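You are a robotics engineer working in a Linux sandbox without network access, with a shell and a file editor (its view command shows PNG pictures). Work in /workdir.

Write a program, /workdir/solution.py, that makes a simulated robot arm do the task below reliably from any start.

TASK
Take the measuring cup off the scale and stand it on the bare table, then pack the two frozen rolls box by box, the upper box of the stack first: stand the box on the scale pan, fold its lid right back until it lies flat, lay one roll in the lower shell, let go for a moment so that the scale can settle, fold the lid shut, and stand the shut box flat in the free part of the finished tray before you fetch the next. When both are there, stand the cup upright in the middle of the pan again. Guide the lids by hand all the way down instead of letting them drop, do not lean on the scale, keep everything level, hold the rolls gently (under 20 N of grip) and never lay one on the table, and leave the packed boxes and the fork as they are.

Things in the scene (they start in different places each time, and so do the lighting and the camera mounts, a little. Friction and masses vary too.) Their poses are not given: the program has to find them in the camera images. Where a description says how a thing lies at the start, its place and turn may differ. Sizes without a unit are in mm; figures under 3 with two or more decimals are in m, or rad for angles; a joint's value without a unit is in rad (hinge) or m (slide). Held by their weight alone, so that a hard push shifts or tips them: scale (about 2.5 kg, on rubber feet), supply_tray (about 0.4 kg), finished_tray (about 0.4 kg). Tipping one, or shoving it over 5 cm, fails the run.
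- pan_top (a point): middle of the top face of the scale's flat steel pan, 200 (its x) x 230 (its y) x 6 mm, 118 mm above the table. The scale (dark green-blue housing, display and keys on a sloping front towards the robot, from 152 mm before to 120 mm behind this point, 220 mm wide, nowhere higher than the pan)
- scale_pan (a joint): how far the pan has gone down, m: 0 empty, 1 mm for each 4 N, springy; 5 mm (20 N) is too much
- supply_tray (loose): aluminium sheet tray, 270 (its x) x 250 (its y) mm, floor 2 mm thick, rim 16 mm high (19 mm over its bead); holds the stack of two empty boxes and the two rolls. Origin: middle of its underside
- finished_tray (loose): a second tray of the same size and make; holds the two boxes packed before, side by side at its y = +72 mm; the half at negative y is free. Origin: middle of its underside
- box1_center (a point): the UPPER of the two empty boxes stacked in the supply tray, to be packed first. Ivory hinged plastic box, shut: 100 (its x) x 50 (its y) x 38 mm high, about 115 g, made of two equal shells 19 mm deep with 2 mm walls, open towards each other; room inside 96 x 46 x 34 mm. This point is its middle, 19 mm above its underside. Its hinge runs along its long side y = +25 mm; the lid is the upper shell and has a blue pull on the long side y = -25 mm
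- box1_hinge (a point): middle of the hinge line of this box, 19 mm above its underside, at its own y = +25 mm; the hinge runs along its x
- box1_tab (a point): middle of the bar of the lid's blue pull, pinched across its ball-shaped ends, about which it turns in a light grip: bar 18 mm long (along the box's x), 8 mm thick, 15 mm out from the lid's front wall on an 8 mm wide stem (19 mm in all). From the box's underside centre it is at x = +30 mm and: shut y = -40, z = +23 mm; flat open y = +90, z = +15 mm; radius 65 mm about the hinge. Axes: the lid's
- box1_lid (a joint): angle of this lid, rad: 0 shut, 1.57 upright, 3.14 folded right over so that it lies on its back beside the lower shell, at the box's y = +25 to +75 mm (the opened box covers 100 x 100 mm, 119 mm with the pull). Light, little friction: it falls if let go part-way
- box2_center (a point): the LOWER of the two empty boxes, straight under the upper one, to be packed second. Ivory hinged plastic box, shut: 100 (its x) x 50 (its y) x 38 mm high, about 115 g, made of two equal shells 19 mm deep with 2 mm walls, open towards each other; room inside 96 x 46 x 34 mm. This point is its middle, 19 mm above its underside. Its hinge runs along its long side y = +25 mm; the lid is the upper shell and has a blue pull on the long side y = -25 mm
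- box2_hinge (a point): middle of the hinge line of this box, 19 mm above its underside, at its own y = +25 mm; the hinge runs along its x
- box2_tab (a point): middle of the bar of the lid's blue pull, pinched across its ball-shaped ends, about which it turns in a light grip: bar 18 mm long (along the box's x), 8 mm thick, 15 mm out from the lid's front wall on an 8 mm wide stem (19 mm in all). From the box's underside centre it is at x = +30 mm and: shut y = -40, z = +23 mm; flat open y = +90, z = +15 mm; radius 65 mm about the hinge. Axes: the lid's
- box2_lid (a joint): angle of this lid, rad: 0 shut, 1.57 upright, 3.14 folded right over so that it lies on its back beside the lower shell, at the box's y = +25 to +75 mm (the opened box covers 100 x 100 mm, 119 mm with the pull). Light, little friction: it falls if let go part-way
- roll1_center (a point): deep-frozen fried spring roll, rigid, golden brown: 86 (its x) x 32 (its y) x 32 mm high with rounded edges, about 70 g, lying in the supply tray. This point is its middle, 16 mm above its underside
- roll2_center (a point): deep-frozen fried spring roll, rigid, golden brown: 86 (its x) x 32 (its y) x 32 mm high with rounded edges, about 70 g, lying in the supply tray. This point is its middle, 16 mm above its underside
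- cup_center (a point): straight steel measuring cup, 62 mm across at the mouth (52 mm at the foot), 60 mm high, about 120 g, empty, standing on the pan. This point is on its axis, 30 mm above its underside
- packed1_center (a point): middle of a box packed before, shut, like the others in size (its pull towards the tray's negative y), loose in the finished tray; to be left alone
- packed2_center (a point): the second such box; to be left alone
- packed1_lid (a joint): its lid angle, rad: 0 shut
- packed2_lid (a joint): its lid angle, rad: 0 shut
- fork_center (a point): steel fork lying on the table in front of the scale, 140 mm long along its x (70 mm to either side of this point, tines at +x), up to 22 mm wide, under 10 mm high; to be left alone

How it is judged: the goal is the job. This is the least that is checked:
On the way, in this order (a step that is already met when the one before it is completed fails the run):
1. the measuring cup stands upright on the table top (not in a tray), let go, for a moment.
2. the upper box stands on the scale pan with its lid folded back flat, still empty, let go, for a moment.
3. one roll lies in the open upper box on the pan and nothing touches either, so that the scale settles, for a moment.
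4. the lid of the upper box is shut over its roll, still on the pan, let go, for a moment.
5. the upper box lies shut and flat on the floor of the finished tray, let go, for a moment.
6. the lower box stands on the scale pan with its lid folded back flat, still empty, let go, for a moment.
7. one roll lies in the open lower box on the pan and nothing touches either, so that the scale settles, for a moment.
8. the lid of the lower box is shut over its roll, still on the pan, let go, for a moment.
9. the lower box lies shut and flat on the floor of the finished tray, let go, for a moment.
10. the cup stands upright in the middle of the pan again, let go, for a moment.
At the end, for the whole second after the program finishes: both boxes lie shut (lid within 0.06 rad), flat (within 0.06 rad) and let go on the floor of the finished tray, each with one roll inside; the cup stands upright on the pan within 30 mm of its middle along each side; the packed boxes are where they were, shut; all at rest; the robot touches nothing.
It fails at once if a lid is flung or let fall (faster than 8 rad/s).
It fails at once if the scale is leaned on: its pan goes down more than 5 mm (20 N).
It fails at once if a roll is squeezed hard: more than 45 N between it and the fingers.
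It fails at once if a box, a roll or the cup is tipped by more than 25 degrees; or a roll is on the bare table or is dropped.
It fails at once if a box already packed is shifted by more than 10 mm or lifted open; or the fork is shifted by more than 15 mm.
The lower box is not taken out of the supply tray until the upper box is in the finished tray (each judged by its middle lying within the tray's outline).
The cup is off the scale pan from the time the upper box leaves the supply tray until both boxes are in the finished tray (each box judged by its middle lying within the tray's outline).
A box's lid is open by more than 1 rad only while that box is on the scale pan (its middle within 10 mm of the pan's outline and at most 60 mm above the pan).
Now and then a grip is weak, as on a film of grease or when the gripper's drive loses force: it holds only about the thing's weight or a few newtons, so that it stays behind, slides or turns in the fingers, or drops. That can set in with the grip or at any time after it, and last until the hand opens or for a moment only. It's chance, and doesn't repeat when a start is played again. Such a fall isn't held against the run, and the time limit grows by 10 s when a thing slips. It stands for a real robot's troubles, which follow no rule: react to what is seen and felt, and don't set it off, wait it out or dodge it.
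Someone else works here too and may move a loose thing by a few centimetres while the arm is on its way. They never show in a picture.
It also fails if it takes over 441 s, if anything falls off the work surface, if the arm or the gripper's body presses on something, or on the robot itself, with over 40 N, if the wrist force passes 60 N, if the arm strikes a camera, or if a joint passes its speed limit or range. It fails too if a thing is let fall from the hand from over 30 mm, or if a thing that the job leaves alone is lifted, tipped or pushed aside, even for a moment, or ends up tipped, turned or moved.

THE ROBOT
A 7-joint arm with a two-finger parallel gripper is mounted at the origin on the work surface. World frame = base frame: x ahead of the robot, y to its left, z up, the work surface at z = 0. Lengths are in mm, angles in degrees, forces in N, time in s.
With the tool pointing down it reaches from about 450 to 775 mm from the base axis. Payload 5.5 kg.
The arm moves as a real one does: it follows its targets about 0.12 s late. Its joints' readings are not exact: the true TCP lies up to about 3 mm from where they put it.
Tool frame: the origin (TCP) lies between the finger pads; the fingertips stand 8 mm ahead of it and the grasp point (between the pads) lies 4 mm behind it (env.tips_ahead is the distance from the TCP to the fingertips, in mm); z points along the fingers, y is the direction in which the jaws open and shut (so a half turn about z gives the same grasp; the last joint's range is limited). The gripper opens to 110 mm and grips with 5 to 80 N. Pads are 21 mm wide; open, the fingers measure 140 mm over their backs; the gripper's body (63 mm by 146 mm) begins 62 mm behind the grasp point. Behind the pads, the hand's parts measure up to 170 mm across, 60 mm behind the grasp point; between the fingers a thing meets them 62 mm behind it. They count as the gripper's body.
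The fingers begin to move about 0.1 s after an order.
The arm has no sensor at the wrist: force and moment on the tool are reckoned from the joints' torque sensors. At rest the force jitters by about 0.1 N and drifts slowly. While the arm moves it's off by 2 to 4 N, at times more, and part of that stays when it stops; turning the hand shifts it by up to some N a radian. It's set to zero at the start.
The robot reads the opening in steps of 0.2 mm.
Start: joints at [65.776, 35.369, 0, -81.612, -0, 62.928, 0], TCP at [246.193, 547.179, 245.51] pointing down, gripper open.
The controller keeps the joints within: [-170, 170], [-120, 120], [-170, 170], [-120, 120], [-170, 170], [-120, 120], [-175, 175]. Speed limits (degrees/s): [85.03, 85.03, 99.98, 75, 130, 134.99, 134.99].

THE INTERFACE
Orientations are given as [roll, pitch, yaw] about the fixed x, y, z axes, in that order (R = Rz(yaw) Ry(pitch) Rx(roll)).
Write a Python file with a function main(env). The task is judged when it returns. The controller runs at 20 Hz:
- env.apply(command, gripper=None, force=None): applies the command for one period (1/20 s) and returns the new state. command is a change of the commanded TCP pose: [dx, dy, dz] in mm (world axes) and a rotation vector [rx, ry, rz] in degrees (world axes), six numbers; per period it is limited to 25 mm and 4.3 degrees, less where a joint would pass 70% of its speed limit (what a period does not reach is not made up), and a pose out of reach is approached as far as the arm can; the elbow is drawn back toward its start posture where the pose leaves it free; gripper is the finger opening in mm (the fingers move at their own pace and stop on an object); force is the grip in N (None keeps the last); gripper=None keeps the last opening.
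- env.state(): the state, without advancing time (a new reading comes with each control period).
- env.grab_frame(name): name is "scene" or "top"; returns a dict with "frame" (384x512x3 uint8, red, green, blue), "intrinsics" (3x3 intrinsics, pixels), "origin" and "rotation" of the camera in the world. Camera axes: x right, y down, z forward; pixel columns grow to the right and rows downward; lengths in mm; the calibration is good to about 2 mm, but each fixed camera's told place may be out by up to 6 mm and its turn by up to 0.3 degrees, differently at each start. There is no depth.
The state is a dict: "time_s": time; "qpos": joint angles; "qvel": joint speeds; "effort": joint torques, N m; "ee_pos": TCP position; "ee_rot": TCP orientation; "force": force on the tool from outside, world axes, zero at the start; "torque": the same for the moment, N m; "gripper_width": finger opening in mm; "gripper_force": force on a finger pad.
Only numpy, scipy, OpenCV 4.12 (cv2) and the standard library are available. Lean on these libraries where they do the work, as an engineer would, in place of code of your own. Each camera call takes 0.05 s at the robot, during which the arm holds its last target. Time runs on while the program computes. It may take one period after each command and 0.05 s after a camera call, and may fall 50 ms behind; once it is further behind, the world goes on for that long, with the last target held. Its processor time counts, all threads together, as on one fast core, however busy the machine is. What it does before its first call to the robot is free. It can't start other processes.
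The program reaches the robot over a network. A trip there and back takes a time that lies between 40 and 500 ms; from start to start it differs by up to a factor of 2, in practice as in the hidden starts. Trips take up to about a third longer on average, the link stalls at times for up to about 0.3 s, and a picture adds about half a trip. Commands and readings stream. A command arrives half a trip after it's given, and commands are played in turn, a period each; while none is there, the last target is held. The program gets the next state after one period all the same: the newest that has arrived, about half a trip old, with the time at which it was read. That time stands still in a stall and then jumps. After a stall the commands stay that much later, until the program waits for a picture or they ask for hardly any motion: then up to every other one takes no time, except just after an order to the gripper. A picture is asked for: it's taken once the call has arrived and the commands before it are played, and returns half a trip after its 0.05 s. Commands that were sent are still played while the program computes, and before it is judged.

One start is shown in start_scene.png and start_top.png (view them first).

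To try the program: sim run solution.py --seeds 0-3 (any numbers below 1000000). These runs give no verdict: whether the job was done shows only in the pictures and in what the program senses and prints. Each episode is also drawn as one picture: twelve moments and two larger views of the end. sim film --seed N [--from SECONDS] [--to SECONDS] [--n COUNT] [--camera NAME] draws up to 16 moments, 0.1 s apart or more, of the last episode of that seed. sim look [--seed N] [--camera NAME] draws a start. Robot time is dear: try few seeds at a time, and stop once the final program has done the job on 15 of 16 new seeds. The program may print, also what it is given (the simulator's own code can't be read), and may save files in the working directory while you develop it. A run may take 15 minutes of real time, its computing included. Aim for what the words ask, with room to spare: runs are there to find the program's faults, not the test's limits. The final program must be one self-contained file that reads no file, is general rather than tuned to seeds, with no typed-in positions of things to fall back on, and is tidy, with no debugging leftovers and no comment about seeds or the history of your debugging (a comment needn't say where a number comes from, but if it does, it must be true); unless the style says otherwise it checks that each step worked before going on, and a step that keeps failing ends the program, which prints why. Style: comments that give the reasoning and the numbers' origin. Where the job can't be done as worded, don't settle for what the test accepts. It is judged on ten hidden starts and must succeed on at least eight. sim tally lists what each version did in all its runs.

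View /workdir/start_scene.png

View /workdir/start_top.png

```bash
cd /workdir; ls -la; sim --help; nproc; python3 -c "import cv2,scipy,numpy;print(cv2.__version__,scipy.__version__,numpy.__version__)"; python3 -c "import matplotlib"
```

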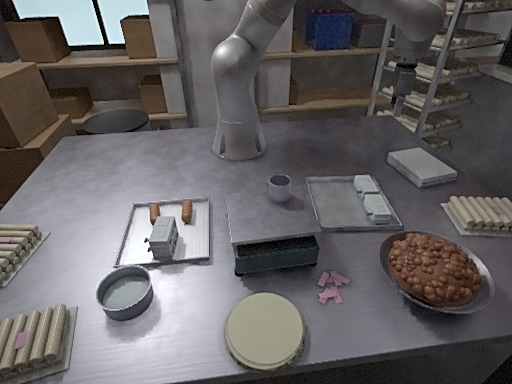

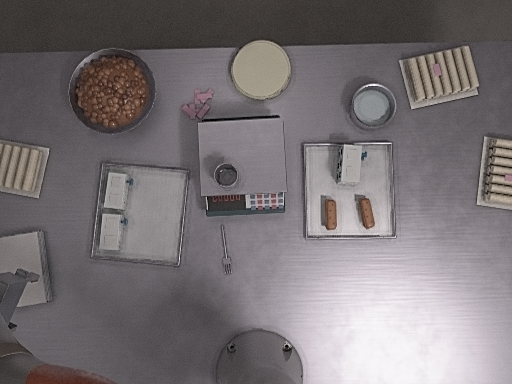

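```text
total 568
drwxr-xr-x  3 agent agent   4096 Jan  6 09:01 .
drwxr-xr-x 23 root  root    4096 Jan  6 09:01 ..
drwxr-xr-x  2 agent agent   4096 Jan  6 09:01 pics
-rw-r--r--  1 agent agent 292785 Jan  1  1970 start_scene.png
-rw-r--r--  1 agent agent 272035 Jan  1  1970 start_top.png
usage: sim [-h] {run,look,film,tally} ...

positional arguments:
  {run,look,film,tally}

options:
  -h, --help            show this help message and exit
4
4.12.0 1.16.1 2.3.5
Traceback (most recent call last):
  File "<string>", line 1, in <module>
    import matplotlib
ModuleNotFoundError: No module named 'matplotlib'
```

```bash
cd /workdir; ls -la pics; sim run --help; sim look --help; sim film --help; sim tally --help; sim tally
```

```bash
cd /workdir; python3 -c "
import cv2
a=cv2.imread('start_top.png');cv2.imwrite('/tmp/a.png',cv2.resize(a[100:290,80:420],None,fx=4.5,fy=4.5,interpolation=cv2.INTER_CUBIC))
a=cv2.imread('start_scene.png');cv2.imwrite('/tmp/b.png',cv2.resize(a[150:300,100:420],None,fx=4.8,fy=4.8,interpolation=cv2.INTER_CUBIC))"
```

```text
total 8
drwxr-xr-x 2 agent agent 4096 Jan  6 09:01 .
drwxr-xr-x 3 agent agent 4096 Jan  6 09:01 ..
usage: sim run [-h] [--seeds SEEDS] [--film] program

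positional arguments:
  program

options:
  -h, --help     show this help message and exit
  --seeds SEEDS
  --film
usage: sim look [-h] [--seed SEED] [--camera CAMERA]

options:
  -h, --help       show this help message and exit
  --seed SEED
  --camera CAMERA
usage: sim film [-h] [--seed SEED] [--from START] [--to STOP] [--n N]
                [--camera CAMERA]

options:
  -h, --help       show this help message and exit
  --seed SEED
  --from START
  --to STOP
  --n N
  --camera CAMERA
usage: sim tally [-h] [program]

positional arguments:
  program

options:
  -h, --help  show this help message and exit
no runs yet
```

View /tmp/a.png

View /tmp/b.png

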